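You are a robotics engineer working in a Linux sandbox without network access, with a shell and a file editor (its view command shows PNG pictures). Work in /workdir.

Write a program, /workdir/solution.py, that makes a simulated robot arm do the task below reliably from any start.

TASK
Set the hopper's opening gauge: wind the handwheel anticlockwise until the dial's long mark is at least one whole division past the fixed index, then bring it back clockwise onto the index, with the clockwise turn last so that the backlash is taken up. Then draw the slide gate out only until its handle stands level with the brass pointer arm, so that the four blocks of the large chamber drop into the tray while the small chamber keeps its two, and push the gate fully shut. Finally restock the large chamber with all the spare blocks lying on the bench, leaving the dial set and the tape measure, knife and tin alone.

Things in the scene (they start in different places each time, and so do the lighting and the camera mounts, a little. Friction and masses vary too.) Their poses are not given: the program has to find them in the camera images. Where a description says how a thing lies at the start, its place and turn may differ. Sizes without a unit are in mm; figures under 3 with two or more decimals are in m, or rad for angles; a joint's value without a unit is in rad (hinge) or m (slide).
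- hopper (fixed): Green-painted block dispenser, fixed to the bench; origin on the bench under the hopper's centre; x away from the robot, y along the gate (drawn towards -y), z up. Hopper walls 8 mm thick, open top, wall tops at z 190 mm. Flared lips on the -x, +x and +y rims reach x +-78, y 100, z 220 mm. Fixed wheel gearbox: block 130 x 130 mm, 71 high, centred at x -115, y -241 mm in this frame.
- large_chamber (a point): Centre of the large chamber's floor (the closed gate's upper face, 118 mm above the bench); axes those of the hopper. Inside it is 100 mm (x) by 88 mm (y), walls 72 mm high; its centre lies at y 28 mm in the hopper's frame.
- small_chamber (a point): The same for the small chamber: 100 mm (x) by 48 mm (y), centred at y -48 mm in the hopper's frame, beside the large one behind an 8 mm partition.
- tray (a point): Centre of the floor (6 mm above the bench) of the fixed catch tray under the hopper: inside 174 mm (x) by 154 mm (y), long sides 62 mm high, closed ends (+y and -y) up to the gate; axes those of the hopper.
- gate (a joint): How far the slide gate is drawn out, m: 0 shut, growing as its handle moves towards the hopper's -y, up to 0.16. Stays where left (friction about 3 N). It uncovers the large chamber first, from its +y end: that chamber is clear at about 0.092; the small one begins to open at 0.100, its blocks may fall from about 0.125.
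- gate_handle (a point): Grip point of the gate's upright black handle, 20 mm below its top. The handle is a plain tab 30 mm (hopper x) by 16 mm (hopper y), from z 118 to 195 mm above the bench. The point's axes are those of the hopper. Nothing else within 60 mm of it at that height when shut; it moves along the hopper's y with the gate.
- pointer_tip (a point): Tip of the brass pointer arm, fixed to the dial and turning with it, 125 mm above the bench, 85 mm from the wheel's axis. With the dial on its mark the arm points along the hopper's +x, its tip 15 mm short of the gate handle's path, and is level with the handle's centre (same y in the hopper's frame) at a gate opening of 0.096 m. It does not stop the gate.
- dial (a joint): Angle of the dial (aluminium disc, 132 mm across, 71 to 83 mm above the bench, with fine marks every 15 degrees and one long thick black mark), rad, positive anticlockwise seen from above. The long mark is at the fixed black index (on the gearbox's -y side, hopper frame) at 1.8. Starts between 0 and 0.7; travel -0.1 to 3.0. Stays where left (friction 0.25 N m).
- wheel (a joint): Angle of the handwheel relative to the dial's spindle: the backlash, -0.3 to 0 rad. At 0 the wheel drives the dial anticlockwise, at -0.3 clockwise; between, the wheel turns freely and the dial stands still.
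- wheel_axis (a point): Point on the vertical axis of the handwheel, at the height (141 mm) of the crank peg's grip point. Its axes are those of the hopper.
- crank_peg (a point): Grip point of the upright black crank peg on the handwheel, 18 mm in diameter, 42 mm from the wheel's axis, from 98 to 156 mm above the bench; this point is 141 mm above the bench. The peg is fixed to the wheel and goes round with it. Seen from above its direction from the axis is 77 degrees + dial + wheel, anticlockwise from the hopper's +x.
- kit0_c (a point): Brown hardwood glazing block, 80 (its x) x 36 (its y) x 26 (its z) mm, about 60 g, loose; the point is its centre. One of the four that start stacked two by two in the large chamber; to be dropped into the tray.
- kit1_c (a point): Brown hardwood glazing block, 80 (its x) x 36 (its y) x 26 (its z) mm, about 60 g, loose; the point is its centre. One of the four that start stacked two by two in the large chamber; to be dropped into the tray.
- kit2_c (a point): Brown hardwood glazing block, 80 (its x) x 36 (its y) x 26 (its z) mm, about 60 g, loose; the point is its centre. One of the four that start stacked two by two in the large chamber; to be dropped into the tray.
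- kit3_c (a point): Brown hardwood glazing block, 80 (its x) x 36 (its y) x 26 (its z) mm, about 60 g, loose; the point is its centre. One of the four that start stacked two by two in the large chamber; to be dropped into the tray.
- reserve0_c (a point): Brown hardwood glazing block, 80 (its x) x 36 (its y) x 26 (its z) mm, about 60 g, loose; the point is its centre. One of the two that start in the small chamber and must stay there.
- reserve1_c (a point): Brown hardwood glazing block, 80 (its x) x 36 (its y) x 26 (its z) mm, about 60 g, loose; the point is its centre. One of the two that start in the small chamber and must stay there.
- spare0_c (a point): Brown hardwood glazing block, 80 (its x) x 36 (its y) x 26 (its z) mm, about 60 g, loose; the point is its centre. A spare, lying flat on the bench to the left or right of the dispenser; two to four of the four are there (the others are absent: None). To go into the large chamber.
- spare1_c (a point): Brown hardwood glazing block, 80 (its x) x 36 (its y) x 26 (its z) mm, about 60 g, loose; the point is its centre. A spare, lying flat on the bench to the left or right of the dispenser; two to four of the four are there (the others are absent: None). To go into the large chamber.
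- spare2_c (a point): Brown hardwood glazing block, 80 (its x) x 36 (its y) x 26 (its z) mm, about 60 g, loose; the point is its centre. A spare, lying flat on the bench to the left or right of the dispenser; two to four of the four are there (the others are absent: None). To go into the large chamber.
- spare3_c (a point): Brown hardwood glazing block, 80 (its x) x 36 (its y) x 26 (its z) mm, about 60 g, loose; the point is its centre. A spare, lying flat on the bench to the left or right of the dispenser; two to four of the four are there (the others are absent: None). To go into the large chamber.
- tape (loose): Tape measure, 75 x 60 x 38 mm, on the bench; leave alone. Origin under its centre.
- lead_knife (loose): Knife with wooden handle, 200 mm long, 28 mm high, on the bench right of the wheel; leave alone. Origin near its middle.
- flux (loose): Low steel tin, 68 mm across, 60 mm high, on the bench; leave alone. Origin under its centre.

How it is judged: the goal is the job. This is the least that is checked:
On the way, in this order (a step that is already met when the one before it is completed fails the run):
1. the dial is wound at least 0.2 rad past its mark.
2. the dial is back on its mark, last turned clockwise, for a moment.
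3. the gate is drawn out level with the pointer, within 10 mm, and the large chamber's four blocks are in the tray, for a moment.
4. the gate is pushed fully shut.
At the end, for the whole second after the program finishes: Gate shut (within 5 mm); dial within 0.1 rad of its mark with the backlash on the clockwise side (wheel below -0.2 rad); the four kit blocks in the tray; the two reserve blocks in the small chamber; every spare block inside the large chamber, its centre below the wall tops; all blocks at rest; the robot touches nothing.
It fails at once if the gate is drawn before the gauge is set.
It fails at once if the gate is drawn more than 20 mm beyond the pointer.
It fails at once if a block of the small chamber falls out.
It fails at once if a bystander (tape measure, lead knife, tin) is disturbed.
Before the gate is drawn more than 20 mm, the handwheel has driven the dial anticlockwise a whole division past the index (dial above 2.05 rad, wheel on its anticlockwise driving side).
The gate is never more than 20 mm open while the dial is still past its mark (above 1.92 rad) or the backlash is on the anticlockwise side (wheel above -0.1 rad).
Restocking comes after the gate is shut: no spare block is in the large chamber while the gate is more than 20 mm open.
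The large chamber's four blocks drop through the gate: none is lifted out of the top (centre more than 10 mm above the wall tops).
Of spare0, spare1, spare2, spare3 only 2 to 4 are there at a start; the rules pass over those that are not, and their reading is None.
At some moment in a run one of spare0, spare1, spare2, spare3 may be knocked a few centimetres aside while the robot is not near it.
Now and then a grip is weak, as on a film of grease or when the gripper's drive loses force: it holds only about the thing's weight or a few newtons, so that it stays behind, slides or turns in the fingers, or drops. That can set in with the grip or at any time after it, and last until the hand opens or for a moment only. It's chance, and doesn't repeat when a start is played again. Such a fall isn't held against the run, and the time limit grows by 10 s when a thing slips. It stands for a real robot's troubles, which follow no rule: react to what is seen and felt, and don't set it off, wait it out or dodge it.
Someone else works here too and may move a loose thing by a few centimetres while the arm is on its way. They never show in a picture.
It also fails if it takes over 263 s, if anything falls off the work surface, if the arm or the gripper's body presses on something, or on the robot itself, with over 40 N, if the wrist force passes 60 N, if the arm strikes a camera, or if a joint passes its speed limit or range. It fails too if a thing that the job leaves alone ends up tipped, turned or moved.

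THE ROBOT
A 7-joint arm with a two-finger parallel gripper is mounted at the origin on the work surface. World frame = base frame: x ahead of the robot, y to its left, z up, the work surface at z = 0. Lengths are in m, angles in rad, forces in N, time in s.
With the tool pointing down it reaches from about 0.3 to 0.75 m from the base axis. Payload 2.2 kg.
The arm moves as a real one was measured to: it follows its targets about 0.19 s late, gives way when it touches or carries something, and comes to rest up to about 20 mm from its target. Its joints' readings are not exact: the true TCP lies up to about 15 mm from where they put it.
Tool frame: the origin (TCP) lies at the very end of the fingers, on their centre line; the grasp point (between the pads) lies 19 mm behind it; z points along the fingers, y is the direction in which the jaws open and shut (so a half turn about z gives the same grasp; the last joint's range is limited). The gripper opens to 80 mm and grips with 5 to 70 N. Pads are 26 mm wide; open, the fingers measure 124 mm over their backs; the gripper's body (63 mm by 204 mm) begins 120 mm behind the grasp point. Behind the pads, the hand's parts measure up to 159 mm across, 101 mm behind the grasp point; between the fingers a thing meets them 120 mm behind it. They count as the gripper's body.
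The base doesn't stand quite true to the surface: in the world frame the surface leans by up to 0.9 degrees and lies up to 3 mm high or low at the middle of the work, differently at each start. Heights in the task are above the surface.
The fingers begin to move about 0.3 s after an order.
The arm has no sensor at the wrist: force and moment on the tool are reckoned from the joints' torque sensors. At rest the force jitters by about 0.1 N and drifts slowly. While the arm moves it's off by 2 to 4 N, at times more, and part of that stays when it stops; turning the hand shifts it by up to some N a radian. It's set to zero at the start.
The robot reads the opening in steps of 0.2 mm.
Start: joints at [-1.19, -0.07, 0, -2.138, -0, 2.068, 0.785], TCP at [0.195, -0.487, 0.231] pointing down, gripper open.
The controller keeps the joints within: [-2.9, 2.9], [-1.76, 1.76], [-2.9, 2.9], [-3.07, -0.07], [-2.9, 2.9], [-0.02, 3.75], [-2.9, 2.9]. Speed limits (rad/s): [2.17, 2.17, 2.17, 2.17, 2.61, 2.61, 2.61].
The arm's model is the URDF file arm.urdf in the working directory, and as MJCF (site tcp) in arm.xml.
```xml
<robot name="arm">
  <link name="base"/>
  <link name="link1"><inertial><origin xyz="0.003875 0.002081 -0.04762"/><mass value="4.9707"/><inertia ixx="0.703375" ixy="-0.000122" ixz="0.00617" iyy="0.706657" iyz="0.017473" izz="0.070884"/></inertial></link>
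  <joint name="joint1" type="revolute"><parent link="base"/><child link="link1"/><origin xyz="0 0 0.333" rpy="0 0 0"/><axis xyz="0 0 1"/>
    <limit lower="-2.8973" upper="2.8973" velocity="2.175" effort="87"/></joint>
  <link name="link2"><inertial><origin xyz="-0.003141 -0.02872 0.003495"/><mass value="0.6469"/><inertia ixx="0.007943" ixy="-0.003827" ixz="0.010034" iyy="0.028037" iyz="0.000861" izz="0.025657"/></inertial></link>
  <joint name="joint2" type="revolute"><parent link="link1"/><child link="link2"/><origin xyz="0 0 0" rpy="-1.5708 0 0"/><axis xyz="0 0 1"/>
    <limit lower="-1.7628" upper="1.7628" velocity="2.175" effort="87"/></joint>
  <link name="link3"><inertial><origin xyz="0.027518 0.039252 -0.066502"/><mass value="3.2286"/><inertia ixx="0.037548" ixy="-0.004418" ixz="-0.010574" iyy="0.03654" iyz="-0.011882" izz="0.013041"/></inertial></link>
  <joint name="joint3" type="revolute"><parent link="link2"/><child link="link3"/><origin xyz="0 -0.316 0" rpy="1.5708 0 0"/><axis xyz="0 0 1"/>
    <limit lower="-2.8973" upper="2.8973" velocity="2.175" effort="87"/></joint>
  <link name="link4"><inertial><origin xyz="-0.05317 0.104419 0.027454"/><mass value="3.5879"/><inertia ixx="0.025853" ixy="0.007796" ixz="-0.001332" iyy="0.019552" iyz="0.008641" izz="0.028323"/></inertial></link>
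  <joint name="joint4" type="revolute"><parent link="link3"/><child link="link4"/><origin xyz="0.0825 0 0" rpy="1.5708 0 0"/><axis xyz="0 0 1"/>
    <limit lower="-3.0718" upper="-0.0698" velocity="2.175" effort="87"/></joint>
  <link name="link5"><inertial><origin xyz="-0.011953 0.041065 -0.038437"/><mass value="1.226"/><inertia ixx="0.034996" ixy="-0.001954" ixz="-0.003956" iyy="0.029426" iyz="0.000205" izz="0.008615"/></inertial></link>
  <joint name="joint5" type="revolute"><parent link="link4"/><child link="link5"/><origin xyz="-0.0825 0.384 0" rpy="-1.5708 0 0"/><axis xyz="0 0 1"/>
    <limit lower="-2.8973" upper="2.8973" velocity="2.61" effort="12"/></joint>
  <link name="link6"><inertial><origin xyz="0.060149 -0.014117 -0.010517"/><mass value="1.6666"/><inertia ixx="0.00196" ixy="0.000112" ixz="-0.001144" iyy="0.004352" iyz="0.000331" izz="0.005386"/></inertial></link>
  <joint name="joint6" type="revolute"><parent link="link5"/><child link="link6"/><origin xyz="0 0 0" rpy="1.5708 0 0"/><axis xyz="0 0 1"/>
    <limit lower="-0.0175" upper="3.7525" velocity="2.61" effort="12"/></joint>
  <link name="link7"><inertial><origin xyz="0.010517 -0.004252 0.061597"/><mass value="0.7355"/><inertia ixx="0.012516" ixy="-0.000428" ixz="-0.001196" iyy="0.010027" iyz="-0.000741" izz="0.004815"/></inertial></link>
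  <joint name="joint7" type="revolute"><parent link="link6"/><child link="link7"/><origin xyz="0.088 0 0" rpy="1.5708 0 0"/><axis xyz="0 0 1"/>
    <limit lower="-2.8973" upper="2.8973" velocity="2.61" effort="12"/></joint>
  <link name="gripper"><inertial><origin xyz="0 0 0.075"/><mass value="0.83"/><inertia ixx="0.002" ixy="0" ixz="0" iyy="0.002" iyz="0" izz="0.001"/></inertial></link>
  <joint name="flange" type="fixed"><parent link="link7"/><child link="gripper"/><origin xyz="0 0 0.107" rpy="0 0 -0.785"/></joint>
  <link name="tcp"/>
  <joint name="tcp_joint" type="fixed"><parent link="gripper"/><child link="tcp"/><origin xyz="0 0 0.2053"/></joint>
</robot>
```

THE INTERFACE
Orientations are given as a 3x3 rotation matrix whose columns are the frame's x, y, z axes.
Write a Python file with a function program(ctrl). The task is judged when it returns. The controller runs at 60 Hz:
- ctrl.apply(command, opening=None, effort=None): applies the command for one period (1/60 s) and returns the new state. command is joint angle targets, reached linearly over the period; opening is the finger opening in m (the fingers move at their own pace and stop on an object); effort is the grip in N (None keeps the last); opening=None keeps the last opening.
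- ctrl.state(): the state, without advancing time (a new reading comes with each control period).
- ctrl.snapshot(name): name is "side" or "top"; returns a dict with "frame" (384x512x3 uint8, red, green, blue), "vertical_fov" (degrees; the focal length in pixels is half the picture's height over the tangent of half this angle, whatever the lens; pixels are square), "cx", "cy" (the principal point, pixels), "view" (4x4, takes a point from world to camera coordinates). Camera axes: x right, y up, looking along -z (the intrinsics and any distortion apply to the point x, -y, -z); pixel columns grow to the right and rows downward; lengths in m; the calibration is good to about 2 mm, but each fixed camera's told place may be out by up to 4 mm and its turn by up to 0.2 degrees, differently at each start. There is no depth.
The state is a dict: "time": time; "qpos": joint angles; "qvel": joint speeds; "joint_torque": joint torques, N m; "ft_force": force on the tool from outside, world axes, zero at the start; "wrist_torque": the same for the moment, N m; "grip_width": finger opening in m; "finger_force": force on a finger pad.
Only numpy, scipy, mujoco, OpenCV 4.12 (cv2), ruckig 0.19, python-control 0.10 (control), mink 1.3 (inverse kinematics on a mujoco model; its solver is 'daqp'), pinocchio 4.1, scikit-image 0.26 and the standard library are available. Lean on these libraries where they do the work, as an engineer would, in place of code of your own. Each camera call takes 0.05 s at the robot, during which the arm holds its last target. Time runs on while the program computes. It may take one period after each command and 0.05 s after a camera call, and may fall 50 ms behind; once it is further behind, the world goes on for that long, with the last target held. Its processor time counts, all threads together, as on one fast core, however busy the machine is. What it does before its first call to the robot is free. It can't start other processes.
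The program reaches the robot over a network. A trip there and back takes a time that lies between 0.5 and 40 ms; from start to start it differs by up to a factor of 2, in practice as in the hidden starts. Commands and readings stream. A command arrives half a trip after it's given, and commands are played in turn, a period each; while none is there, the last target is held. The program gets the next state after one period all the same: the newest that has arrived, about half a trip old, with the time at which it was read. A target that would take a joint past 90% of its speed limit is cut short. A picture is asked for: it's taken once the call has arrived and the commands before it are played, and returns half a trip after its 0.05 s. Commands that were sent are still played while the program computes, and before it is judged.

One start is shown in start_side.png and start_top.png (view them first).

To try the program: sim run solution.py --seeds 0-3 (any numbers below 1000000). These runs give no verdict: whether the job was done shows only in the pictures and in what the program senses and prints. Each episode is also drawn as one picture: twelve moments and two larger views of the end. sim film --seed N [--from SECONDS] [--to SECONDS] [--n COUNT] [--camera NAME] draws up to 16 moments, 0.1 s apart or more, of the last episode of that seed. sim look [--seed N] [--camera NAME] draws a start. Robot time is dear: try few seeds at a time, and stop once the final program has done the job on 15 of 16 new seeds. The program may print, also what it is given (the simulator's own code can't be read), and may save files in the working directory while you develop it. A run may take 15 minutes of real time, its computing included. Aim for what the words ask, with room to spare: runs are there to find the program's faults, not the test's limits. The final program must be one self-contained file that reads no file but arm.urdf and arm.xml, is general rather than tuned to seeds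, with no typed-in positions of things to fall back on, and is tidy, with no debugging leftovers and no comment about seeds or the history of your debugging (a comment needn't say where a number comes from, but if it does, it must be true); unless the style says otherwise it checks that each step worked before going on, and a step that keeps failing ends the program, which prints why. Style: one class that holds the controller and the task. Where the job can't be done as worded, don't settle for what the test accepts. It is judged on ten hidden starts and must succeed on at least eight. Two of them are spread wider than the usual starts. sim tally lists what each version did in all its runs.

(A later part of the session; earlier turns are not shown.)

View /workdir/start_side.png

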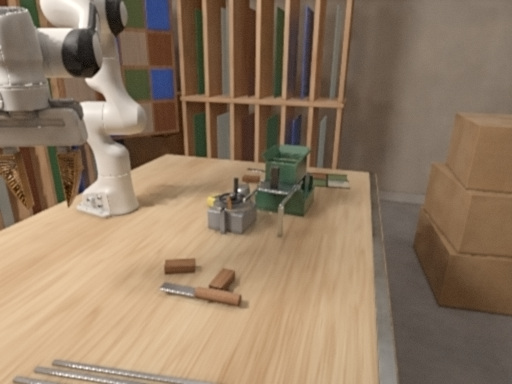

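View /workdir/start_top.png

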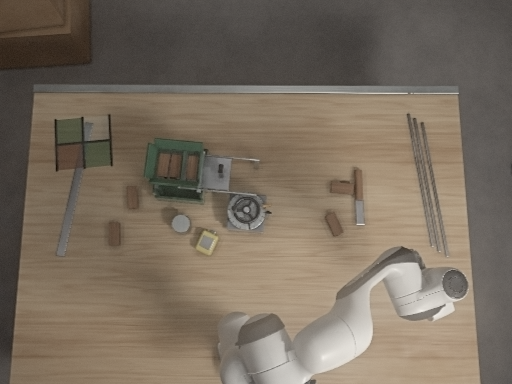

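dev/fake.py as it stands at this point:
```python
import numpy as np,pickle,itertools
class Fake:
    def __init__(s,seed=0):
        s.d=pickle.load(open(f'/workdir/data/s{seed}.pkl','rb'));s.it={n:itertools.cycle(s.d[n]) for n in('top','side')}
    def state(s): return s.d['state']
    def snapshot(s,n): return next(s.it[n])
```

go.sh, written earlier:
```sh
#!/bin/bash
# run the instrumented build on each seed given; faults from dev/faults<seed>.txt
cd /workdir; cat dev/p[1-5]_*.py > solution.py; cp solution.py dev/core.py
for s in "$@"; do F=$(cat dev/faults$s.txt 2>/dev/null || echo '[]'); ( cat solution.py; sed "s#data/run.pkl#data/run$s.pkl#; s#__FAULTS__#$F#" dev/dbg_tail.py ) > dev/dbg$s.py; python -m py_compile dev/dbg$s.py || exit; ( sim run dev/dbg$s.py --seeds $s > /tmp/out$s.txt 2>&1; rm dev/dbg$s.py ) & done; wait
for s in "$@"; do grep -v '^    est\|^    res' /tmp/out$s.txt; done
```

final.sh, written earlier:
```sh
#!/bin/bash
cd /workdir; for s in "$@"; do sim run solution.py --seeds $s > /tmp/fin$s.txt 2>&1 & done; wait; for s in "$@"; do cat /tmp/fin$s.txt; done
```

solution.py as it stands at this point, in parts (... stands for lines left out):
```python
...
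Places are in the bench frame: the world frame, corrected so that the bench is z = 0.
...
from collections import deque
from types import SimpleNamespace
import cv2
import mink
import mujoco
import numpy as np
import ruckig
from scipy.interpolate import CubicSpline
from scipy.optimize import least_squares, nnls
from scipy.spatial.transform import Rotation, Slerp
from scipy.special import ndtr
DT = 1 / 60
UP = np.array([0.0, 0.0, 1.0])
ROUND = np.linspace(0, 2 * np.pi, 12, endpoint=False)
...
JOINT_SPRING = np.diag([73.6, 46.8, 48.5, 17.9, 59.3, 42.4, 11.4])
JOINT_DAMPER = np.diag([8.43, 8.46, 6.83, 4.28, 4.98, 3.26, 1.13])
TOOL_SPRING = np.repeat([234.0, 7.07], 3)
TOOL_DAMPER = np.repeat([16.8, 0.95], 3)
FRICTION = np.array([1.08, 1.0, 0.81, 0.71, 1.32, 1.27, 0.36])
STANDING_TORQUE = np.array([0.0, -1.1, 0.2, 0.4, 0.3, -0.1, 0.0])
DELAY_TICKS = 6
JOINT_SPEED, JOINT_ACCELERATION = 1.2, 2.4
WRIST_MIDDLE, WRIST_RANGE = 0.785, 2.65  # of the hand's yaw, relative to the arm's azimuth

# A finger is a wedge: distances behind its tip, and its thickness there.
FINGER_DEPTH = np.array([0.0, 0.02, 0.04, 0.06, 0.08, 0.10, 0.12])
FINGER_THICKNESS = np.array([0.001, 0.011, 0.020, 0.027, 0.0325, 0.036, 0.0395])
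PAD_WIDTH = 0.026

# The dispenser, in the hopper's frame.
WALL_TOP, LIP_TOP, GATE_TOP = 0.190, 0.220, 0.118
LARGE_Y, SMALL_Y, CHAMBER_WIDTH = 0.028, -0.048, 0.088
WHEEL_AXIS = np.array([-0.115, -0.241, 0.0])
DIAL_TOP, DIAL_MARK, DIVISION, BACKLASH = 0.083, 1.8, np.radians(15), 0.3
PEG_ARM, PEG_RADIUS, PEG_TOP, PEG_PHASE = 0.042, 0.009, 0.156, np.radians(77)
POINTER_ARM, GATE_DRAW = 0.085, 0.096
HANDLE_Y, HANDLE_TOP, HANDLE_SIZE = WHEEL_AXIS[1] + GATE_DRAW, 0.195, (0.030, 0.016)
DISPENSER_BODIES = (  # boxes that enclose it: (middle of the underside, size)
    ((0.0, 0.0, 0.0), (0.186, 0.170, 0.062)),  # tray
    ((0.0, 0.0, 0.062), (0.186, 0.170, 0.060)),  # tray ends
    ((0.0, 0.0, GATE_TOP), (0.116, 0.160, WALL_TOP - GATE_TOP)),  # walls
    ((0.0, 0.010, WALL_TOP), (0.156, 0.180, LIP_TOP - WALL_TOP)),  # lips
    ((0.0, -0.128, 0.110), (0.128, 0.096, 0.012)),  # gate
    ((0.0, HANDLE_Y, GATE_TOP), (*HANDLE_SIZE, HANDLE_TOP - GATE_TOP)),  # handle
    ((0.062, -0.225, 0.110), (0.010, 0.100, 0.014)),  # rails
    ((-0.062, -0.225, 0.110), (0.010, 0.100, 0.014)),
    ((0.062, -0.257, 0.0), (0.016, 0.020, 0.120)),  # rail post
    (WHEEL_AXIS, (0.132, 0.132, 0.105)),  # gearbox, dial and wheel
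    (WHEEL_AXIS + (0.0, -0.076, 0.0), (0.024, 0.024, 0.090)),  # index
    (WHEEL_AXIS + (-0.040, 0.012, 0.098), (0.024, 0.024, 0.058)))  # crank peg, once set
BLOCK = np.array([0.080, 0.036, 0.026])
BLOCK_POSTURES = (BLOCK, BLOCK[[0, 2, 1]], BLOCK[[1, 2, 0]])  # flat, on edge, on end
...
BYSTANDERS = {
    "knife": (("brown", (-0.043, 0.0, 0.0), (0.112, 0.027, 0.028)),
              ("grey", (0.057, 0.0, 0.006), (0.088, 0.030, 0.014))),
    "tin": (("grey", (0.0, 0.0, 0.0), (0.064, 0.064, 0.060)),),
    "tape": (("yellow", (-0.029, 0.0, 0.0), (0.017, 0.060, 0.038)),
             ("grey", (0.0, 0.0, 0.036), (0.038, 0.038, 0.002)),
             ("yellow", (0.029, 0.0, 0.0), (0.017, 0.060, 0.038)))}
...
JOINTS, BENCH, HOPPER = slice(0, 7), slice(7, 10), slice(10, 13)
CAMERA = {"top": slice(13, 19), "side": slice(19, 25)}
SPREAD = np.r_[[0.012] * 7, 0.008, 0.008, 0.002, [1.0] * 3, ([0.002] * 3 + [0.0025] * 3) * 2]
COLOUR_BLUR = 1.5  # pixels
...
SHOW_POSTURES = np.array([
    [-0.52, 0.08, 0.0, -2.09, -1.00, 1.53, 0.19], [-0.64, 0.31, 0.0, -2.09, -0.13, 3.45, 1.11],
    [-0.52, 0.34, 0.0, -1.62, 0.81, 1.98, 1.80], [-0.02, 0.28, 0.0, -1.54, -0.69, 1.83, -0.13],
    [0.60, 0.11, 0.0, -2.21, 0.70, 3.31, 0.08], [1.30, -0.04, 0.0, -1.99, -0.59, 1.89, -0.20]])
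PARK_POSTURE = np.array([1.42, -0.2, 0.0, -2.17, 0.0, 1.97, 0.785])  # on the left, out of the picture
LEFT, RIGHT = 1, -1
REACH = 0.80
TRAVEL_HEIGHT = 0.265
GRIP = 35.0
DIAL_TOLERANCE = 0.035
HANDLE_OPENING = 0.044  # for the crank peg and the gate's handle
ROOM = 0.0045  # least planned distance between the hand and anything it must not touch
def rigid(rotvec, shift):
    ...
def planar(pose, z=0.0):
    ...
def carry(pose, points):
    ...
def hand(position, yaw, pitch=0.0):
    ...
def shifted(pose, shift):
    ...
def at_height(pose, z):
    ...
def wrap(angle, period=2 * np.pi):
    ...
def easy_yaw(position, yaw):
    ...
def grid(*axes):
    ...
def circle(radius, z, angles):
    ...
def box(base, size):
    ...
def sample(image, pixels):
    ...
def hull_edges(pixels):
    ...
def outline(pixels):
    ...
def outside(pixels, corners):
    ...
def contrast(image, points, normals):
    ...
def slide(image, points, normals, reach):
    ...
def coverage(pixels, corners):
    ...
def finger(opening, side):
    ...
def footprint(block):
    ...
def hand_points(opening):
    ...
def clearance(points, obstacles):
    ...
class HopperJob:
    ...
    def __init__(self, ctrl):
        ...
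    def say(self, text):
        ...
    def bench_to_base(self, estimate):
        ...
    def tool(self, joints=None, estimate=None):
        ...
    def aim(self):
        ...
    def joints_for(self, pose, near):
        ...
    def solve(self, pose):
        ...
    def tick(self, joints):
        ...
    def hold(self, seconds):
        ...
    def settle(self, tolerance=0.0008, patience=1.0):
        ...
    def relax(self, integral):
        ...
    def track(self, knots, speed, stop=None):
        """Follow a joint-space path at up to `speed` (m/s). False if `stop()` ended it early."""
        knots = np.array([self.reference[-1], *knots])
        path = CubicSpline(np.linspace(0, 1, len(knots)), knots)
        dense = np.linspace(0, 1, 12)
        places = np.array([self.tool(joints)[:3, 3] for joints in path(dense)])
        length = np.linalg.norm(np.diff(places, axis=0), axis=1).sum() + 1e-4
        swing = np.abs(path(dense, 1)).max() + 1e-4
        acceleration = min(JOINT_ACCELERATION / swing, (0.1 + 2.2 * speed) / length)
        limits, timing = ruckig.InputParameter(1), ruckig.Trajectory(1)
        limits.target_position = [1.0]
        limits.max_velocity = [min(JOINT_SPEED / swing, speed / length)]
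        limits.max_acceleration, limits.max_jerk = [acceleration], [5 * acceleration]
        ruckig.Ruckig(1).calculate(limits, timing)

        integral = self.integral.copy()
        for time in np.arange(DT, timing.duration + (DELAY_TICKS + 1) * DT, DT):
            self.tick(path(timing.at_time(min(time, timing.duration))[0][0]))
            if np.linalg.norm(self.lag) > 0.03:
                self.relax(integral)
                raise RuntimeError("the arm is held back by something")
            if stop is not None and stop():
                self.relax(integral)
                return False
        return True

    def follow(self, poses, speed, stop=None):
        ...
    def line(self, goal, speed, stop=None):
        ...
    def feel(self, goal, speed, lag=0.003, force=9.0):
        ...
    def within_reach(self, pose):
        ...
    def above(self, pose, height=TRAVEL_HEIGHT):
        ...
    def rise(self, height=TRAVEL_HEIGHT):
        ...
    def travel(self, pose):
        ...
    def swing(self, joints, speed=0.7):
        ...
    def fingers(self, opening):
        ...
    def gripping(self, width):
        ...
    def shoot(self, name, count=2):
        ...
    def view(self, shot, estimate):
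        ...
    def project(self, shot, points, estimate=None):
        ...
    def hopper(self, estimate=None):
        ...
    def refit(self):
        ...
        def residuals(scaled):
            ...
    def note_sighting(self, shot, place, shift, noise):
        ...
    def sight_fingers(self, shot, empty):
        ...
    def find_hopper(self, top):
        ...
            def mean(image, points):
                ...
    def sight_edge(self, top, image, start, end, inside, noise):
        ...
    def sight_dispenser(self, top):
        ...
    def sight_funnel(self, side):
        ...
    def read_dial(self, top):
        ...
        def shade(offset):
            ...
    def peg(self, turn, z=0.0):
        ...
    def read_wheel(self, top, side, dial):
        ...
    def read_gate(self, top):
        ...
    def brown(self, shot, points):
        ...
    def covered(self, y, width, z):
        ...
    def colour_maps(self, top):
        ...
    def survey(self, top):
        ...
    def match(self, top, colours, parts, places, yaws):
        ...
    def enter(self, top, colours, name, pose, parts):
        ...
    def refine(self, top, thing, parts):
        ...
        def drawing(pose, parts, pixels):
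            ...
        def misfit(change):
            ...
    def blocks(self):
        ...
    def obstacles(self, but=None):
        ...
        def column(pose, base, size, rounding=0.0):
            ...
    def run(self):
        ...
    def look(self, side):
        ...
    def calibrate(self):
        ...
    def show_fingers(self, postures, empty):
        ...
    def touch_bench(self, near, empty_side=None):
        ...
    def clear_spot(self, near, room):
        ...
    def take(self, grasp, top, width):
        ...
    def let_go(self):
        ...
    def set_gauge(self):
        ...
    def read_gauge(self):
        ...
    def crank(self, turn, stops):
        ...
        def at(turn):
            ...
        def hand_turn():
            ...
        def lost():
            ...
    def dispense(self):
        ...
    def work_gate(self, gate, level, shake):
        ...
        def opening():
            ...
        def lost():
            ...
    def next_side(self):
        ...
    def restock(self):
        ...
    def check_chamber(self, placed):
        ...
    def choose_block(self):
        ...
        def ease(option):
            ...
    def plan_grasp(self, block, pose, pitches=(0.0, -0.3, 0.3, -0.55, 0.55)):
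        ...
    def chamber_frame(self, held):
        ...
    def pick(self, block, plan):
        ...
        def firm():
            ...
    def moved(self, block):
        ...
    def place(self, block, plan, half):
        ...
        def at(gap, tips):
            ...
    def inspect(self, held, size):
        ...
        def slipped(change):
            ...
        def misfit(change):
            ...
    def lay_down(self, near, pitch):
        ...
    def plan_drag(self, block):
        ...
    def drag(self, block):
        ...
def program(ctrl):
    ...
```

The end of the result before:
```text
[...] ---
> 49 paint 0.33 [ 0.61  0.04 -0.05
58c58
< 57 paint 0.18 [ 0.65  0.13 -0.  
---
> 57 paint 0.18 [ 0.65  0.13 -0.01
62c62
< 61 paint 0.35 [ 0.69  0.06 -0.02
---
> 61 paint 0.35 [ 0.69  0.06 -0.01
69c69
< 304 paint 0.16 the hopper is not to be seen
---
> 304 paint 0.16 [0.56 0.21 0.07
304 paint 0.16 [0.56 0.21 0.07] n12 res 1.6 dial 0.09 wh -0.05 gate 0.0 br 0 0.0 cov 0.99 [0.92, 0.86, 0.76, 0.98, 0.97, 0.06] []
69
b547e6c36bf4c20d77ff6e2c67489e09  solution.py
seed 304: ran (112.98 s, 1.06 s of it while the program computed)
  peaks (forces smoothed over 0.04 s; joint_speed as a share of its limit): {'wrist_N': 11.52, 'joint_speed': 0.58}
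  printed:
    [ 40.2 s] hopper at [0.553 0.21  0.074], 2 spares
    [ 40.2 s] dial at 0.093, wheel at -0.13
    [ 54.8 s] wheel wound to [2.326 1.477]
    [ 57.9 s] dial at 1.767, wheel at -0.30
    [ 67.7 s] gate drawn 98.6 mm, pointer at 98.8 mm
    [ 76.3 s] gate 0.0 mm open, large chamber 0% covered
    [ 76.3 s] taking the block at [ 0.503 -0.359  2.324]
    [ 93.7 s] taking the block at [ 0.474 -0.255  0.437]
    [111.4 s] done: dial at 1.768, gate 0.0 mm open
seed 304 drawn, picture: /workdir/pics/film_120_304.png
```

```bash
cd /workdir && for g in "400 401 402 403" "404 405 406 407"; do dev/final.sh $g | grep -v "spares on\|taking\|^1 run\|printed\|drawn,"; done; sim tally | tail -1
```

```text
seed 400: ran (113.67 s, 1.16 s of it while the program computed)
  peaks (forces smoothed over 0.04 s; joint_speed as a share of its limit): {'wrist_N': 11.51, 'joint_speed': 0.58}; upsets: ['spare1 knocked at 52.4 s']
    [ 39.3 s] hopper at [0.624 0.171 0.001], 2 spares
    [ 39.3 s] dial at 0.026, wheel at -0.01
    [ 54.1 s] wheel wound to [2.327 1.475]
    [ 57.2 s] dial at 1.808, wheel at -0.32
    [ 67.1 s] gate drawn 95.1 mm, pointer at 95.3 mm
    [ 75.6 s] gate -0.5 mm open, large chamber 0% covered
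    [112.2 s] done: dial at 1.809, gate -0.5 mm open
seed 401: ran (133.68 s, 1.32 s of it while the program computed)
  peaks (forces smoothed over 0.04 s; joint_speed as a share of its limit): {'wrist_N': 11.8, 'joint_speed': 0.58}; upsets: ['spare0 was moved 19 mm at 98.1 s']
    [ 39.3 s] hopper at [0.562 0.195 0.161], 3 spares
    [ 39.3 s] dial at 0.597, wheel at -0.06
    [ 54.1 s] wheel wound to [2.327 1.477]
    [ 57.2 s] dial at 1.787, wheel at -0.33
    [ 67.2 s] gate drawn 97.9 mm, pointer at 97.1 mm
    [ 75.6 s] gate 0.0 mm open, large chamber 0% covered
    [106.9 s] the block sits 9 mm and 0.05 rad off in the fingers
    [132.1 s] done: dial at 1.787, gate 0.0 mm open
seed 402: ran (152.96 s, 1.48 s of it while the program computed)
  peaks (forces smoothed over 0.04 s; joint_speed as a share of its limit): {'wrist_N': 11.11, 'joint_speed': 0.57}; upsets: ['spare0 was moved 20 mm at 3.6 s']
    [ 39.9 s] hopper at [ 0.641  0.161 -0.017], 4 spares
    [ 39.9 s] dial at 0.061, wheel at -0.09
    [ 54.8 s] wheel wound to [2.327 1.476]
    [ 57.9 s] dial at 1.814, wheel at -0.33
    [ 68.0 s] gate drawn 95.7 mm, pointer at 94.8 mm
    [ 76.3 s] gate 1.0 mm open, large chamber 0% covered
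    [151.4 s] done: dial at 1.814, gate 1.5 mm open
seed 403: ran (149.08 s, 1.52 s of it while the program computed)
  peaks (forces smoothed over 0.04 s; joint_speed as a share of its limit): {'wrist_N': 12.2, 'joint_speed': 0.58}; upsets: ['spare0 knocked at 7.3 s', 'spare0 was moved 28 mm at 34.1 s']
    [ 39.2 s] hopper at [0.539 0.138 0.163], 4 spares
    [ 39.2 s] dial at 0.194, wheel at -0.10
    [ 55.4 s] wheel wound to [2.325 1.476]
    [ 58.6 s] dial at 1.788, wheel at -0.32
    [ 68.5 s] gate drawn 96.8 mm, pointer at 97.0 mm
    [ 77.0 s] gate 0.0 mm open, large chamber 0% covered
    [147.5 s] done: dial at 1.789, gate 0.0 mm open
seed 404: ran (117.81 s, 3.02 s of it while the program computed)
  peaks (forces smoothed over 0.04 s; joint_speed as a share of its limit): {'wrist_N': 11.14, 'joint_speed': 0.62}; upsets: ['spare1 knocked at 55.9 s', 'spare1 was moved 27 mm at 97.0 s']
    [ 39.8 s] hopper at [0.649 0.232 0.066], 2 spares
    [ 39.8 s] dial at 0.460, wheel at -0.08
    [ 54.6 s] wheel wound to [2.327 1.475]
    [ 57.6 s] dial at 1.817, wheel at -0.35
    [ 67.7 s] gate drawn 95.1 mm, pointer at 94.6 mm
    [ 76.0 s] gate 1.0 mm open, large chamber 0% covered
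    [ 93.8 s] sliding the block at [0.592 0.424 0.655] by [0.01  0.017]
    [101.0 s] the block is no longer there
    [104.1 s] sliding the block at [0.613 0.403 0.641] by [0.   0.04]
    [116.5 s] stopped: the arm is held back by something
seed 405: ran (132.78 s, 1.26 s of it while the program computed)
  peaks (forces smoothed over 0.04 s; joint_speed as a share of its limit): {'wrist_N': 11.05, 'joint_speed': 0.58}; upsets: ['spare2 knocked at 53.6 s']
    [ 39.6 s] hopper at [0.671 0.204 0.17 ], 3 spares
    [ 39.6 s] dial at 0.105, wheel at -0.16
    [ 56.9 s] wheel wound to [2.326 1.472]
    [ 60.0 s] dial at 1.807, wheel at -0.31
    [ 70.1 s] gate drawn 95.9 mm, pointer at 95.4 mm
    [ 78.5 s] gate 0.0 mm open, large chamber 0% covered
    [131.2 s] done: dial at 1.806, gate 0.0 mm open
seed 406: ran (113.68 s, 0.93 s of it while the program computed)
  peaks (forces smoothed over 0.04 s; joint_speed as a share of its limit): {'wrist_N': 10.64, 'joint_speed': 0.58}; upsets: ['spare2 knocked at 21.7 s']
    [ 39.3 s] hopper at [0.695 0.115 0.033], 2 spares
    [ 39.3 s] dial at 0.105, wheel at -0.24
    [ 54.6 s] wheel wound to [2.326 1.481]
    [ 57.8 s] dial at 1.786, wheel at -0.32
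    [ 67.9 s] gate drawn 96.8 mm, pointer at 97.2 mm
    [ 76.3 s] gate 0.0 mm open, large chamber 0% covered
    [112.1 s] done: dial at 1.785, gate 0.0 mm open
seed 407: ran (132.02 s, 1.34 s of it while the program computed)
  peaks (forces smoothed over 0.04 s; joint_speed as a share of its limit): {'wrist_N': 11.13, 'joint_speed': 0.57}; upsets: ['spare1 knocked at 41.6 s']
    [ 39.6 s] hopper at [0.607 0.16  0.036], 3 spares
    [ 39.6 s] dial at 0.341, wheel at -0.15
    [ 55.8 s] wheel wound to [2.326 1.477]
    [ 58.9 s] dial at 1.798, wheel at -0.28
    [ 68.8 s] gate drawn 96.7 mm, pointer at 96.2 mm
    [ 77.2 s] gate 0.5 mm open, large chamber 0% covered
    [130.4 s] done: dial at 1.798, gate 0.5 mm open
version 36, solution.py as it stands: 9 runs, on seeds 304,400-407; peak wrist force 12 N, highest fall 68 mm, largest shift of a thing to be left alone 0 mm
```

```bash
cd /workdir && cat /tmp/fin404.txt | tail -12; sim film --seed 404 --from 105 --to 117.7 --n 16 --camera side; sim film --seed 404 --from 104 --to 117.7 --n 4 --camera top; ls -t pics | head -2
```

```text
    [ 67.7 s] gate drawn 95.1 mm, pointer at 94.6 mm
    [ 76.0 s] gate 1.0 mm open, large chamber 0% covered
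    [ 76.0 s] 2 of 2 spares on the bench
    [ 76.0 s] taking the block at [ 0.589 -0.305  2.705]
    [ 93.8 s] 1 of 2 spares on the bench
    [ 93.8 s] sliding the block at [0.592 0.424 0.655] by [0.01  0.017]
    [101.0 s] the block is no longer there
    [104.1 s] 1 of 2 spares on the bench
    [104.1 s] sliding the block at [0.613 0.403 0.641] by [0.   0.04]
    [116.5 s] stopped: the arm is held back by something
seed 404 drawn, picture: /workdir/pics/film_126_404.png
1 run
picture: /workdir/pics/part_33_404.png
picture: /workdir/pics/part_34_404.png
part_34_404.png
part_33_404.png
```

View /workdir/pics/part_33_404.png

View /workdir/pics/part_34_404.png

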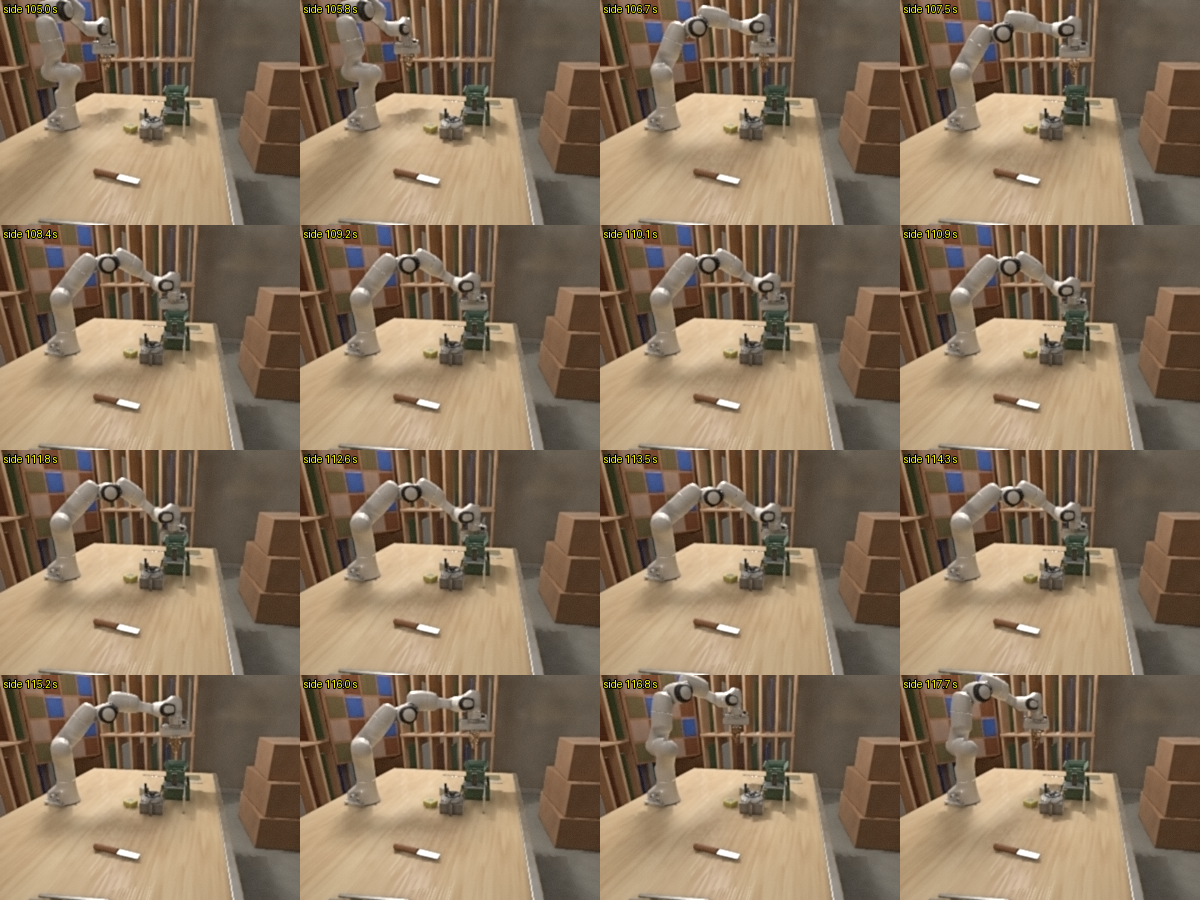

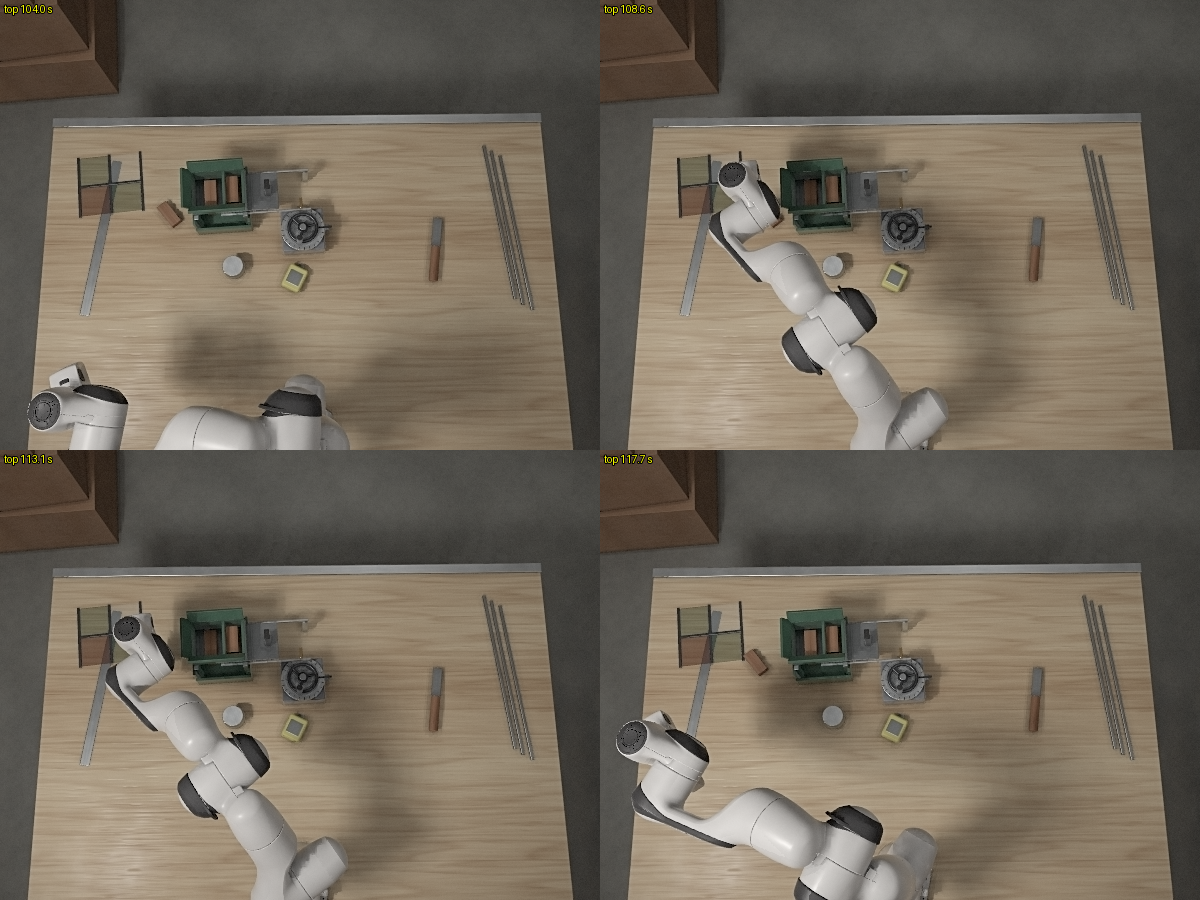

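```bash
cd /workdir && dev/go.sh 404 | tail -9; python - <<'E'
import pickle,numpy as np,glob
np.set_printoptions(precision=2,suppress=True,linewidth=200)
for f in sorted(glob.glob('data/run*.pkl')):
    L=pickle.load(open(f,'rb'))[0];n=np.linalg.norm(L[:,8:11],axis=1)*1000;o=[]
    for _ in range(5):
        k=n.argmax();o.append((float(L[k,0].round(1)),float(n[k].round(1))));n[max(k-90,0):k+90]=0
    print(f,o)
L=pickle.load(open('data/run404.pkl','rb'))[0];n=np.linalg.norm(L[:,8:11],axis=1);k=n.argmax()
for r in L[k-130:k+10:5]: print(r[:8],r[8:11]*1000,r[11:14])
E
```

```text
    [ 88.9 s]   in hand [-3.2  0.  -0. ] -0.01
    [ 94.0 s] 1 of 2 spares on the bench
    [ 94.0 s] sliding the block at [0.591 0.425 0.653] by [0.01  0.017]
    [101.2 s] the block is no longer there
    [104.3 s] 1 of 2 spares on the bench
    [104.3 s] sliding the block at [0.613 0.403 0.645] by [0.   0.04]
    [116.6 s] stopped: the arm is held back by something
seed 404 drawn, picture: /workdir/pics/film_129_404.png
1 run
data/run104.pkl [(105.3, 9.6), (124.4, 8.1), (78.0, 7.9), (96.1, 7.3), (171.2, 7.2)]
data/run105.pkl [(10.2, 6.7), (86.5, 6.6), (89.5, 6.2), (95.3, 6.1), (59.6, 5.7)]
data/run205.pkl [(143.4, 17.0), (108.8, 7.7), (163.9, 7.4), (97.9, 7.4), (95.8, 7.2)]
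data/run207.pkl [(148.8, 15.7), (150.3, 14.8), (122.2, 8.2), (140.4, 8.0), (154.0, 7.5)]
data/run404.pkl [(116.6, 30.9), (113.1, 15.9), (103.6, 14.4), (95.8, 8.3), (106.4, 8.1)]
data/run7.pkl [(100.8, 16.3), (103.0, 15.0), (66.5, 7.9), (39.6, 7.1), (75.1, 6.8)]
data/run9.pkl [(81.4, 12.0), (38.1, 9.0), (106.3, 8.4), (103.9, 7.9), (89.8, 7.7)]
[114.47   0.63   0.87  -0.01  -1.24  -0.03   2.16  -0.27] [-2.28 -0.86  0.04] [ 4.58  0.8  -2.84]
[114.55   0.63   0.85  -0.01  -1.24  -0.03   2.15  -0.27] [-2.01 -0.51  0.35] [ 4.22  1.07 -2.99]
[114.63   0.63   0.83  -0.01  -1.24  -0.03   2.12  -0.27] [-1.57  0.    0.19] [ 3.79  2.01 -2.62]
[114.72   0.63   0.81  -0.01  -1.23  -0.03   2.09  -0.27] [-1.47  0.25 -0.29] [ 3.21  2.94 -3.06]
[114.8    0.63   0.78  -0.01  -1.22  -0.03   2.06  -0.27] [-1.24  0.69 -0.49] [ 4.5   2.86 -2.28]
[114.88   0.63   0.76  -0.01  -1.2   -0.03   2.01  -0.27] [-0.7   1.25  0.02] [ 3.5   2.54 -2.7 ]
[114.97   0.63   0.74  -0.01  -1.18  -0.03   1.97  -0.27] [-0.24  1.52  1.11] [ 1.59  1.84 -2.32]
[115.05   0.63   0.73  -0.01  -1.14  -0.03   1.92  -0.27] [-0.07  1.26  2.17] [ 2.86  2.64 -2.17]
[115.13   0.63   0.72  -0.01  -1.1   -0.03   1.87  -0.27] [-0.08  0.93  2.5 ] [ 2.92  2.02 -2.09]
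[115.22   0.63   0.72  -0.01  -1.05  -0.03   1.82  -0.27] [0.11 0.87 2.19] [ 2.4   1.89 -1.26]
[115.3    0.63   0.72  -0.01  -1.    -0.03   1.77  -0.27] [0.56 1.21 1.7 ] [ 2.06  2.33 -0.89]
[115.38   0.63   0.72  -0.01  -0.96  -0.03   1.73  -0.27] [1.45 1.83 1.18] [ 3.74  2.32 -1.43]
[115.47   0.63   0.73  -0.01  -0.92  -0.03   1.69  -0.27] [1.73 1.92 0.33] [ 3.23  1.75 -1.57]
[115.55   0.63   0.73  -0.01  -0.89  -0.03   1.67  -0.27] [ 1.63  1.64 -0.53] [ 2.61  3.05 -1.62]
[115.63   0.63   0.74  -0.01  -0.87  -0.03   1.66  -0.27] [ 1.42  1.3  -0.98] [ 2.55  3.73 -0.75]
[115.72   0.63   0.74  -0.01  -0.87  -0.03   1.65  -0.27] [ 0.96  0.91 -1.08] [ 2.38  4.01 -0.86]
[115.8    0.63   0.74  -0.01  -0.86  -0.03   1.65  -0.27] [ 0.46  0.54 -1.27] [ 2.41  3.9  -1.18]
[115.88   0.63   0.74  -0.01  -0.86  -0.03   1.65  -0.27] [ 0.14  0.22 -1.7 ] [ 2.45  3.7  -1.04]
[115.97   0.63   0.74  -0.01  -0.86  -0.03   1.65  -0.27] [-0.09  0.16 -1.83] [ 2.47  3.05 -1.11]
[116.05   0.64   0.74  -0.01  -0.86  -0.03   1.65  -0.27] [-0.68 -0.35 -1.42] [ 3.52  1.98 -0.68]
[116.13   0.65   0.73  -0.01  -0.87  -0.03   1.65  -0.28] [-0.92 -1.84 -0.94] [ 3.84  1.91 -0.72]
[116.22   0.68   0.71  -0.01  -0.9   -0.03   1.66  -0.28] [-0.28 -3.18 -0.58] [ 3.99  2.11 -1.56]
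[116.3    0.71   0.67  -0.01  -0.96  -0.03   1.67  -0.28] [-0.53 -4.34 -0.83] [ 4.28  1.94 -1.95]
[116.38   0.75   0.62  -0.    -1.03  -0.03   1.69  -0.28] [-1.41 -4.38 -1.47] [ 4.09  0.93 -1.19]
[116.47   0.81   0.55  -0.    -1.11  -0.03   1.72  -0.28] [-4.1  -5.57 -5.25] [ 4.38  2.27 -2.21]
[116.55   0.86   0.48  -0.    -1.19  -0.03   1.74  -0.28] [ -7.78  -9.73 -14.62] [ 2.84  2.5  -1.38]
[116.63   0.92   0.4   -0.    -1.28  -0.02   1.76  -0.28] [ -9.91 -13.73 -25.9 ] [ 2.92  3.04 -0.34]
```

```bash
cd /workdir && cat > /tmp/k.py <<'E'
import sys,pickle;sys.path.insert(0,'dev')
from core import *;from fake import Fake
np.set_printoptions(precision=2,suppress=True,linewidth=200)
L,_,est=pickle.load(open('data/run404.pkl','rb'));j=HopperJob(Fake(0));j.estimate=est
q=L[np.argmin(abs(L[:,0]-115.85)),1:8];j.reference.extend([q]*7);R=[]
def tick(x): j.reference.append(x);R.append(x)
j.tick=tick;t0=j.track
def tr(k,s): print(np.array(k));print(np.array([j.tool(x)[:3,3] for x in k]));t0(k,s)
j.track=tr;p=PARK_POSTURE.copy();p[6]=q[6];j.swing(p,.9);R=np.array(R);A=np.diff(R,2,axis=0)*3600;print(len(R)/60,abs(A).max(0),abs(np.diff(R,axis=0)*60).max(0));print(A[::6])
E
python /tmp/k.py
```

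```text
[[ 0.76  0.59 -0.   -1.08 -0.03  1.71 -0.27]
 [ 0.89  0.43 -0.   -1.3  -0.02  1.76 -0.27]
 [ 1.03  0.27 -0.   -1.52 -0.02  1.81 -0.27]
 [ 1.16  0.11 -0.   -1.73 -0.01  1.86 -0.27]
 [ 1.29 -0.04 -0.   -1.95 -0.01  1.92 -0.27]
 [ 1.42 -0.2   0.   -2.17  0.    1.97 -0.27]]
[[0.53 0.5  0.28]
 [0.44 0.54 0.3 ]
 [0.34 0.56 0.3 ]
 [0.24 0.55 0.3 ]
 [0.15 0.52 0.29]
 [0.07 0.48 0.28]]
1.9 [1.45 1.73 0.01 2.4  0.06 0.58 0.  ] [0.72 0.86 0.01 1.2  0.03 0.29 0.  ]
[[ 0.24 -0.29  0.   -0.4   0.01  0.1   0.  ]
 [ 0.97 -1.15  0.01 -1.6   0.04  0.39  0.  ]
 [ 1.45 -1.73  0.01 -2.4   0.06  0.58  0.  ]
 [ 1.45 -1.73  0.01 -2.4   0.06  0.58  0.  ]
 [ 1.45 -1.73  0.01 -2.4   0.06  0.58  0.  ]
 [ 1.21 -1.44  0.01 -2.    0.05  0.48  0.  ]
 [ 0.48 -0.58  0.   -0.8   0.02  0.19  0.  ]
 [ 0.    0.    0.    0.   -0.    0.    0.  ]
 [ 0.   -0.    0.   -0.    0.    0.    0.  ]
 [ 0.   -0.    0.   -0.    0.    0.    0.  ]
 [ 0.    0.   -0.    0.   -0.    0.    0.  ]
 [-0.31  0.38 -0.    0.52 -0.01 -0.13  0.  ]
 [-1.04  1.24 -0.01  1.72 -0.04 -0.42  0.  ]
 [-1.45  1.73 -0.01  2.4  -0.06 -0.58  0.  ]
 [-1.45  1.73 -0.01  2.4  -0.06 -0.58  0.  ]
 [-1.45  1.73 -0.01  2.4  -0.06 -0.58  0.  ]
 [-1.13  1.35 -0.01  1.88 -0.05 -0.45  0.  ]
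 [-0.41  0.49 -0.    0.68 -0.02 -0.16  0.  ]
 [ 0.    0.    0.    0.    0.    0.    0.  ]]
```

```bash
cd /workdir && cat > /tmp/k2.py <<'E'
import sys,pickle;sys.path.insert(0,'dev')
from core import *;from fake import Fake
np.set_printoptions(precision=2,suppress=True,linewidth=200)
L,_,est=pickle.load(open('data/run404.pkl','rb'));F=Fake(0);j=HopperJob(F);j.estimate=est;C=[]
def apply(c,*a):
    C.append(c);r=j.reference;return dict(j.state,qpos=r[1].copy(),qvel=(r[2]-r[1])*60)
F.apply=apply
def go(q,f):
    j.reference.extend([q]*7);j.state=dict(j.state,qpos=q,qvel=q*0);C.clear();f();D=np.array(C);print(round(len(D)/60,1),abs(D[6:]-D[:-6]).max(0)*10)
q=L[np.argmin(abs(L[:,0]-115.85)),1:8];p=PARK_POSTURE.copy();p[6]=q[6]
go(q,lambda:j.swing(p,.9));go(p,lambda:j.swing(q));go(q,lambda:j.swing(p*[-1,1,1,1,1,1,1],.9));go(q,lambda:j.line(at_height(j.aim(),.06),.3));go(j.reference[-1],j.rise)
go(SHOW_POSTURES[0],lambda:j.swing(SHOW_POSTURES[1]))
E
python /tmp/k2.py; python - <<'E'
exec(open('/tmp/sub.py').read())
sub('dev/p1_head.py',("JOINT_SPEED, JOINT_ACCELERATION = 1.2, 2.4\n","JOINT_SPEED, JOINT_ACCELERATION = 1.2, 2.4\nJOINT_SHARE = np.array([1.0, 0.85, 1.0, 0.75, 1.0, 1.0, 1.0])  # of those; the feed-forward needs headroom\n"))
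sub('dev/p2_motion.py',("swing = np.abs(path(dense, 1)).max() + 1e-4","swing = np.abs(path(dense, 1) / JOINT_SHARE).max() + 1e-4"),
("if np.linalg.norm(self.lag) > 0.03:","if np.linalg.norm(self.lag) > (0.03 if np.linalg.norm(self.force) > 12.0 else 0.06):"))
E
cat dev/p[1-5]_*.py > solution.py; cp solution.py dev/core.py; echo; python /tmp/k2.py
```

```text
1.9 [0.73 0.94 0.08 1.32 0.09 0.36 0.06]
1.9 [0.72 0.93 0.07 1.3  0.17 0.51 0.07]
2.5 [1.21 0.6  0.12 0.85 0.19 0.43 0.11]
1.6 [0.   0.31 0.01 0.63 0.05 0.61 0.07]
1.6 [0.04 0.3  0.04 0.79 0.05 0.65 0.08]
3.2 [0.14 0.35 0.11 0.27 0.51 1.17 0.62]

2.3 [0.55 0.71 0.06 1.   0.08 0.27 0.05]
2.3 [0.54 0.7  0.04 0.97 0.17 0.5  0.06]
2.5 [1.21 0.6  0.12 0.85 0.19 0.43 0.11]
1.9 [0.   0.25 0.01 0.53 0.04 0.5  0.06]
1.8 [0.03 0.29 0.03 0.74 0.04 0.51 0.06]
3.2 [0.14 0.35 0.11 0.27 0.51 1.17 0.62]
```

```bash
cd /workdir && cat > /tmp/k3.py <<'E'
import sys,pickle;sys.path.insert(0,'dev')
import core;from core import *;from fake import Fake
core.JOINT_SHARE[:]=1
np.set_printoptions(precision=2,suppress=True,linewidth=200)
L,_,est=pickle.load(open('data/run404.pkl','rb'));j=HopperJob(Fake(0));j.estimate=est
for t0,t1 in((115.95,116.7),(102.5,104.3),(95,96.5)):
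  S=L[(L[:,0]>t0)&(L[:,0]<t1)]
  for a,b in zip(S[:-4:4],S[4::4]): print(b[0].round(2),(b[0]-a[0]).round(3),((b[1:8]-a[1:8])/(b[0]-a[0]))[[0,1,3,5]],b[[2,4]],b[8:11]*1000,b[11:14])
  print()
E
python /tmp/k3.py
```

```text
116.03 0.067 [ 0.05 -0.   -0.    0.  ] [ 0.74 -0.86] [-0.52 -0.11 -1.5 ] [ 3.16  2.   -0.85]
116.1 0.067 [ 0.14 -0.05 -0.06 -0.  ] [ 0.74 -0.87] [-0.98 -1.22 -1.12] [ 3.82  1.95 -0.46]
116.17 0.067 [ 0.24 -0.18 -0.24  0.01] [ 0.73 -0.88] [-0.66 -2.32 -0.72] [ 3.97  1.8  -1.04]
116.23 0.067 [ 0.34 -0.33 -0.46  0.1 ] [ 0.7  -0.91] [-0.25 -3.44 -0.58] [ 4.49  2.25 -2.03]
116.3 0.067 [ 0.42 -0.48 -0.67  0.19] [ 0.67 -0.96] [-0.53 -4.34 -0.83] [ 4.28  1.94 -1.95]
116.37 0.067 [ 0.5  -0.62 -0.85  0.23] [ 0.63 -1.01] [-1.21 -4.45 -1.28] [ 4.09  1.03 -1.05]
116.43 0.067 [ 0.59 -0.74 -0.96  0.28] [ 0.58 -1.08] [-2.69 -4.66 -3.04] [ 4.31  1.45 -2.18]
116.5 0.067 [ 0.66 -0.83 -0.98  0.32] [ 0.53 -1.14] [-5.67 -7.02 -8.47] [ 3.93  2.17 -2.41]
116.57 0.067 [ 0.7  -0.91 -0.99  0.29] [ 0.47 -1.21] [ -8.35 -10.63 -16.89] [ 3.09  3.   -1.  ]
116.63 0.067 [ 0.71 -0.94 -1.03  0.24] [ 0.4  -1.28] [ -9.91 -13.73 -25.9 ] [ 2.92  3.04 -0.34]

102.58 0.067 [ 0.01 -0.02  0.03 -0.01] [ 0.57 -1.14] [-0.42  0.48 -0.87] [ 1.84  1.45 -2.15]
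102.65 0.067 [ 0.   -0.02  0.01  0.  ] [ 0.57 -1.14] [-0.6   0.13 -2.08] [ 1.49  1.41 -2.38]
102.72 0.067 [ 0.   -0.01  0.    0.  ] [ 0.57 -1.14] [-0.66 -0.01 -2.87] [ 1.44  1.25 -2.16]
102.78 0.067 [ 0.01 -0.   -0.   -0.  ] [ 0.57 -1.14] [-0.72 -0.09 -2.89] [ 1.78  0.7  -2.44]
102.85 0.067 [ 0.07 -0.02 -0.03  0.  ] [ 0.57 -1.14] [-0.98 -0.51 -2.58] [ 2.94  0.18 -2.6 ]
102.92 0.067 [ 0.17 -0.11 -0.14 -0.  ] [ 0.56 -1.15] [-0.71 -1.4  -2.17] [ 4.98 -0.84 -2.43]
102.98 0.067 [ 0.3  -0.24 -0.3   0.01] [ 0.55 -1.17] [ 0.39 -2.22 -1.89] [ 5.81 -0.66 -2.64]
103.05 0.067 [ 0.43 -0.38 -0.49  0.08] [ 0.52 -1.21] [ 1.35 -2.94 -2.07] [ 5.58  0.57 -3.25]
103.12 0.067 [ 0.54 -0.51 -0.68  0.17] [ 0.49 -1.25] [ 1.27 -3.52 -2.5 ] [ 5.78  1.12 -1.52]
103.18 0.067 [ 0.64 -0.64 -0.85  0.21] [ 0.44 -1.31] [ 0.47 -3.41 -2.93] [ 6.27  1.38 -1.87]
103.25 0.067 [ 0.75 -0.76 -1.    0.23] [ 0.39 -1.37] [-0.59 -2.75 -3.23] [ 5.73  1.76 -2.19]
103.32 0.067 [ 0.85 -0.85 -1.08  0.28] [ 0.34 -1.45] [-2.03 -3.31 -4.6 ] [ 4.92  2.59 -2.32]
103.38 0.067 [ 0.9  -0.91 -1.11  0.28] [ 0.28 -1.52] [-3.3  -5.19 -7.51] [ 4.7   3.34 -1.52]
103.45 0.067 [ 0.91 -0.93 -1.15  0.23] [ 0.21 -1.6 ] [ -3.75  -6.36 -10.43] [ 4.27  2.98 -0.96]
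103.52 0.067 [ 0.91 -0.94 -1.2   0.23] [ 0.15 -1.68] [ -3.83  -6.34 -12.08] [ 2.55  3.54 -0.66]
103.58 0.067 [ 0.92 -0.93 -1.24  0.27] [ 0.09 -1.76] [ -3.64  -6.07 -12.3 ] [ 3.25  3.53 -0.62]
103.65 0.067 [ 0.92 -0.91 -1.29  0.25] [ 0.03 -1.85] [ -2.42  -4.62 -10.25] [2.43 4.2  0.33]
103.72 0.067 [ 0.86 -0.84 -1.33  0.21] [-0.03 -1.93] [-0.04  0.49 -4.05] [1.79 4.28 0.85]
103.78 0.067 [ 0.74 -0.72 -1.22  0.27] [-0.08 -2.02] [1.26 6.04 4.12] [ 0.82  2.43 -0.93]
103.85 0.067 [ 0.59 -0.58 -0.95  0.29] [-0.11 -2.08] [0.4  8.32 9.77] [ 0.92  2.67 -3.08]
103.92 0.067 [ 0.47 -0.47 -0.66  0.18] [-0.15 -2.12] [-1.27  8.27 11.41] [ 0.48  2.63 -2.87]
103.98 0.067 [ 0.37 -0.38 -0.42  0.06] [-0.17 -2.15] [-2.27  7.58  9.84] [ 1.32  2.06 -3.3 ]
104.05 0.067 [ 0.28 -0.28 -0.26  0.01] [-0.19 -2.17] [-2.17  6.75  6.91] [ 0.99  1.88 -3.73]
104.12 0.067 [ 0.19 -0.17 -0.14  0.01] [-0.2  -2.18] [-1.02  5.88  4.27] [ 1.08  1.42 -4.1 ]
104.18 0.067 [ 0.1  -0.08 -0.06  0.02] [-0.21 -2.18] [0.68 5.08 2.74] [ 1.57  1.65 -4.35]
104.25 0.067 [ 0.03 -0.01 -0.    0.02] [-0.21 -2.18] [2.48 4.22 2.16] [ 1.99  2.14 -3.97]

95.09 0.067 [-0.  0. -0.  0.] [-0.21 -2.18] [2.88 2.22 1.42] [ 3.32  1.62 -1.69]
95.16 0.067 [-0.01  0.    0.   -0.  ] [-0.21 -2.18] [2.88 2.27 1.44] [ 2.85  1.39 -1.69]
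95.22 0.067 [-0.03  0.03  0.05 -0.  ] [-0.2  -2.18] [2.52 2.48 1.32] [ 1.39  1.03 -2.26]
95.29 0.067 [-0.11  0.11  0.16 -0.  ] [-0.2  -2.16] [1.35 2.16 0.82] [ 0.78  0.76 -1.85]
95.36 0.067 [-0.24  0.25  0.33 -0.02] [-0.18 -2.14] [-0.31  1.26  0.3 ] [ 0.19  0.91 -1.54]
95.42 0.067 [-0.39  0.39  0.51 -0.1 ] [-0.15 -2.11] [-1.49  0.76  0.29] [ 1.38  0.58 -1.5 ]
95.49 0.067 [-0.48  0.53  0.67 -0.16] [-0.12 -2.06] [-0.98  0.54  0.83] [ 0.99  0.39 -0.88]
95.56 0.067 [-0.58  0.65  0.83 -0.19] [-0.07 -2.01] [ 1.13 -0.4   1.61] [ 0.37  0.69 -1.45]
95.62 0.067 [-0.7   0.76  0.99 -0.21] [-0.02 -1.94] [ 3.63 -2.09  2.23] [-0.22  1.11 -1.8 ]
95.69 0.067 [-0.83  0.85  1.12 -0.24] [ 0.03 -1.87] [ 5.17 -3.82  2.57] [ 0.37  2.61 -1.83]
95.76 0.067 [-0.92  0.9   1.2  -0.26] [ 0.09 -1.79] [ 5.53 -5.18  2.5 ] [ 1.03  2.7  -1.04]
95.82 0.067 [-0.94  0.9   1.22 -0.26] [ 0.15 -1.71] [ 5.2  -6.04  2.1 ] [ 1.66  3.74 -1.19]
95.89 0.067 [-0.95  0.88  1.2  -0.26] [ 0.21 -1.63] [ 4.38 -6.06  1.42] [ 2.09  4.22 -0.78]
95.96 0.067 [-0.97  0.88  1.19 -0.27] [ 0.27 -1.55] [ 3.27 -5.23  0.69] [ 2.17  3.32 -0.55]
96.02 0.067 [-0.96  0.87  1.17 -0.26] [ 0.33 -1.47] [ 1.97 -3.91 -0.06] [ 3.19  3.57 -1.82]
96.09 0.067 [-0.9   0.83  1.11 -0.24] [ 0.38 -1.4 ] [ 0.63 -2.57 -0.72] [ 3.91  2.42 -2.24]
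96.16 0.067 [-0.79  0.74  0.99 -0.21] [ 0.43 -1.33] [-0.12 -1.7  -1.37] [ 4.5   2.07 -1.93]
96.22 0.067 [-0.65  0.61  0.83 -0.19] [ 0.47 -1.27] [-0.08 -1.3  -2.02] [ 4.    2.62 -1.19]
96.29 0.067 [-0.52  0.49  0.67 -0.16] [ 0.51 -1.23] [ 0.61 -1.22 -2.57] [ 4.42  2.45 -1.55]
96.36 0.067 [-0.41  0.38  0.51 -0.13] [ 0.53 -1.2 ] [ 1.08 -0.94 -2.97] [ 3.89  2.08 -1.38]
96.42 0.067 [-0.3   0.27  0.36 -0.09] [ 0.55 -1.17] [ 0.95 -0.21 -3.12] [ 4.4   1.81 -1.18]
96.49 0.067 [-0.18  0.17  0.22 -0.05] [ 0.56 -1.16] [-0.07  1.34 -2.94] [ 4.75  1.13 -1.56]
```

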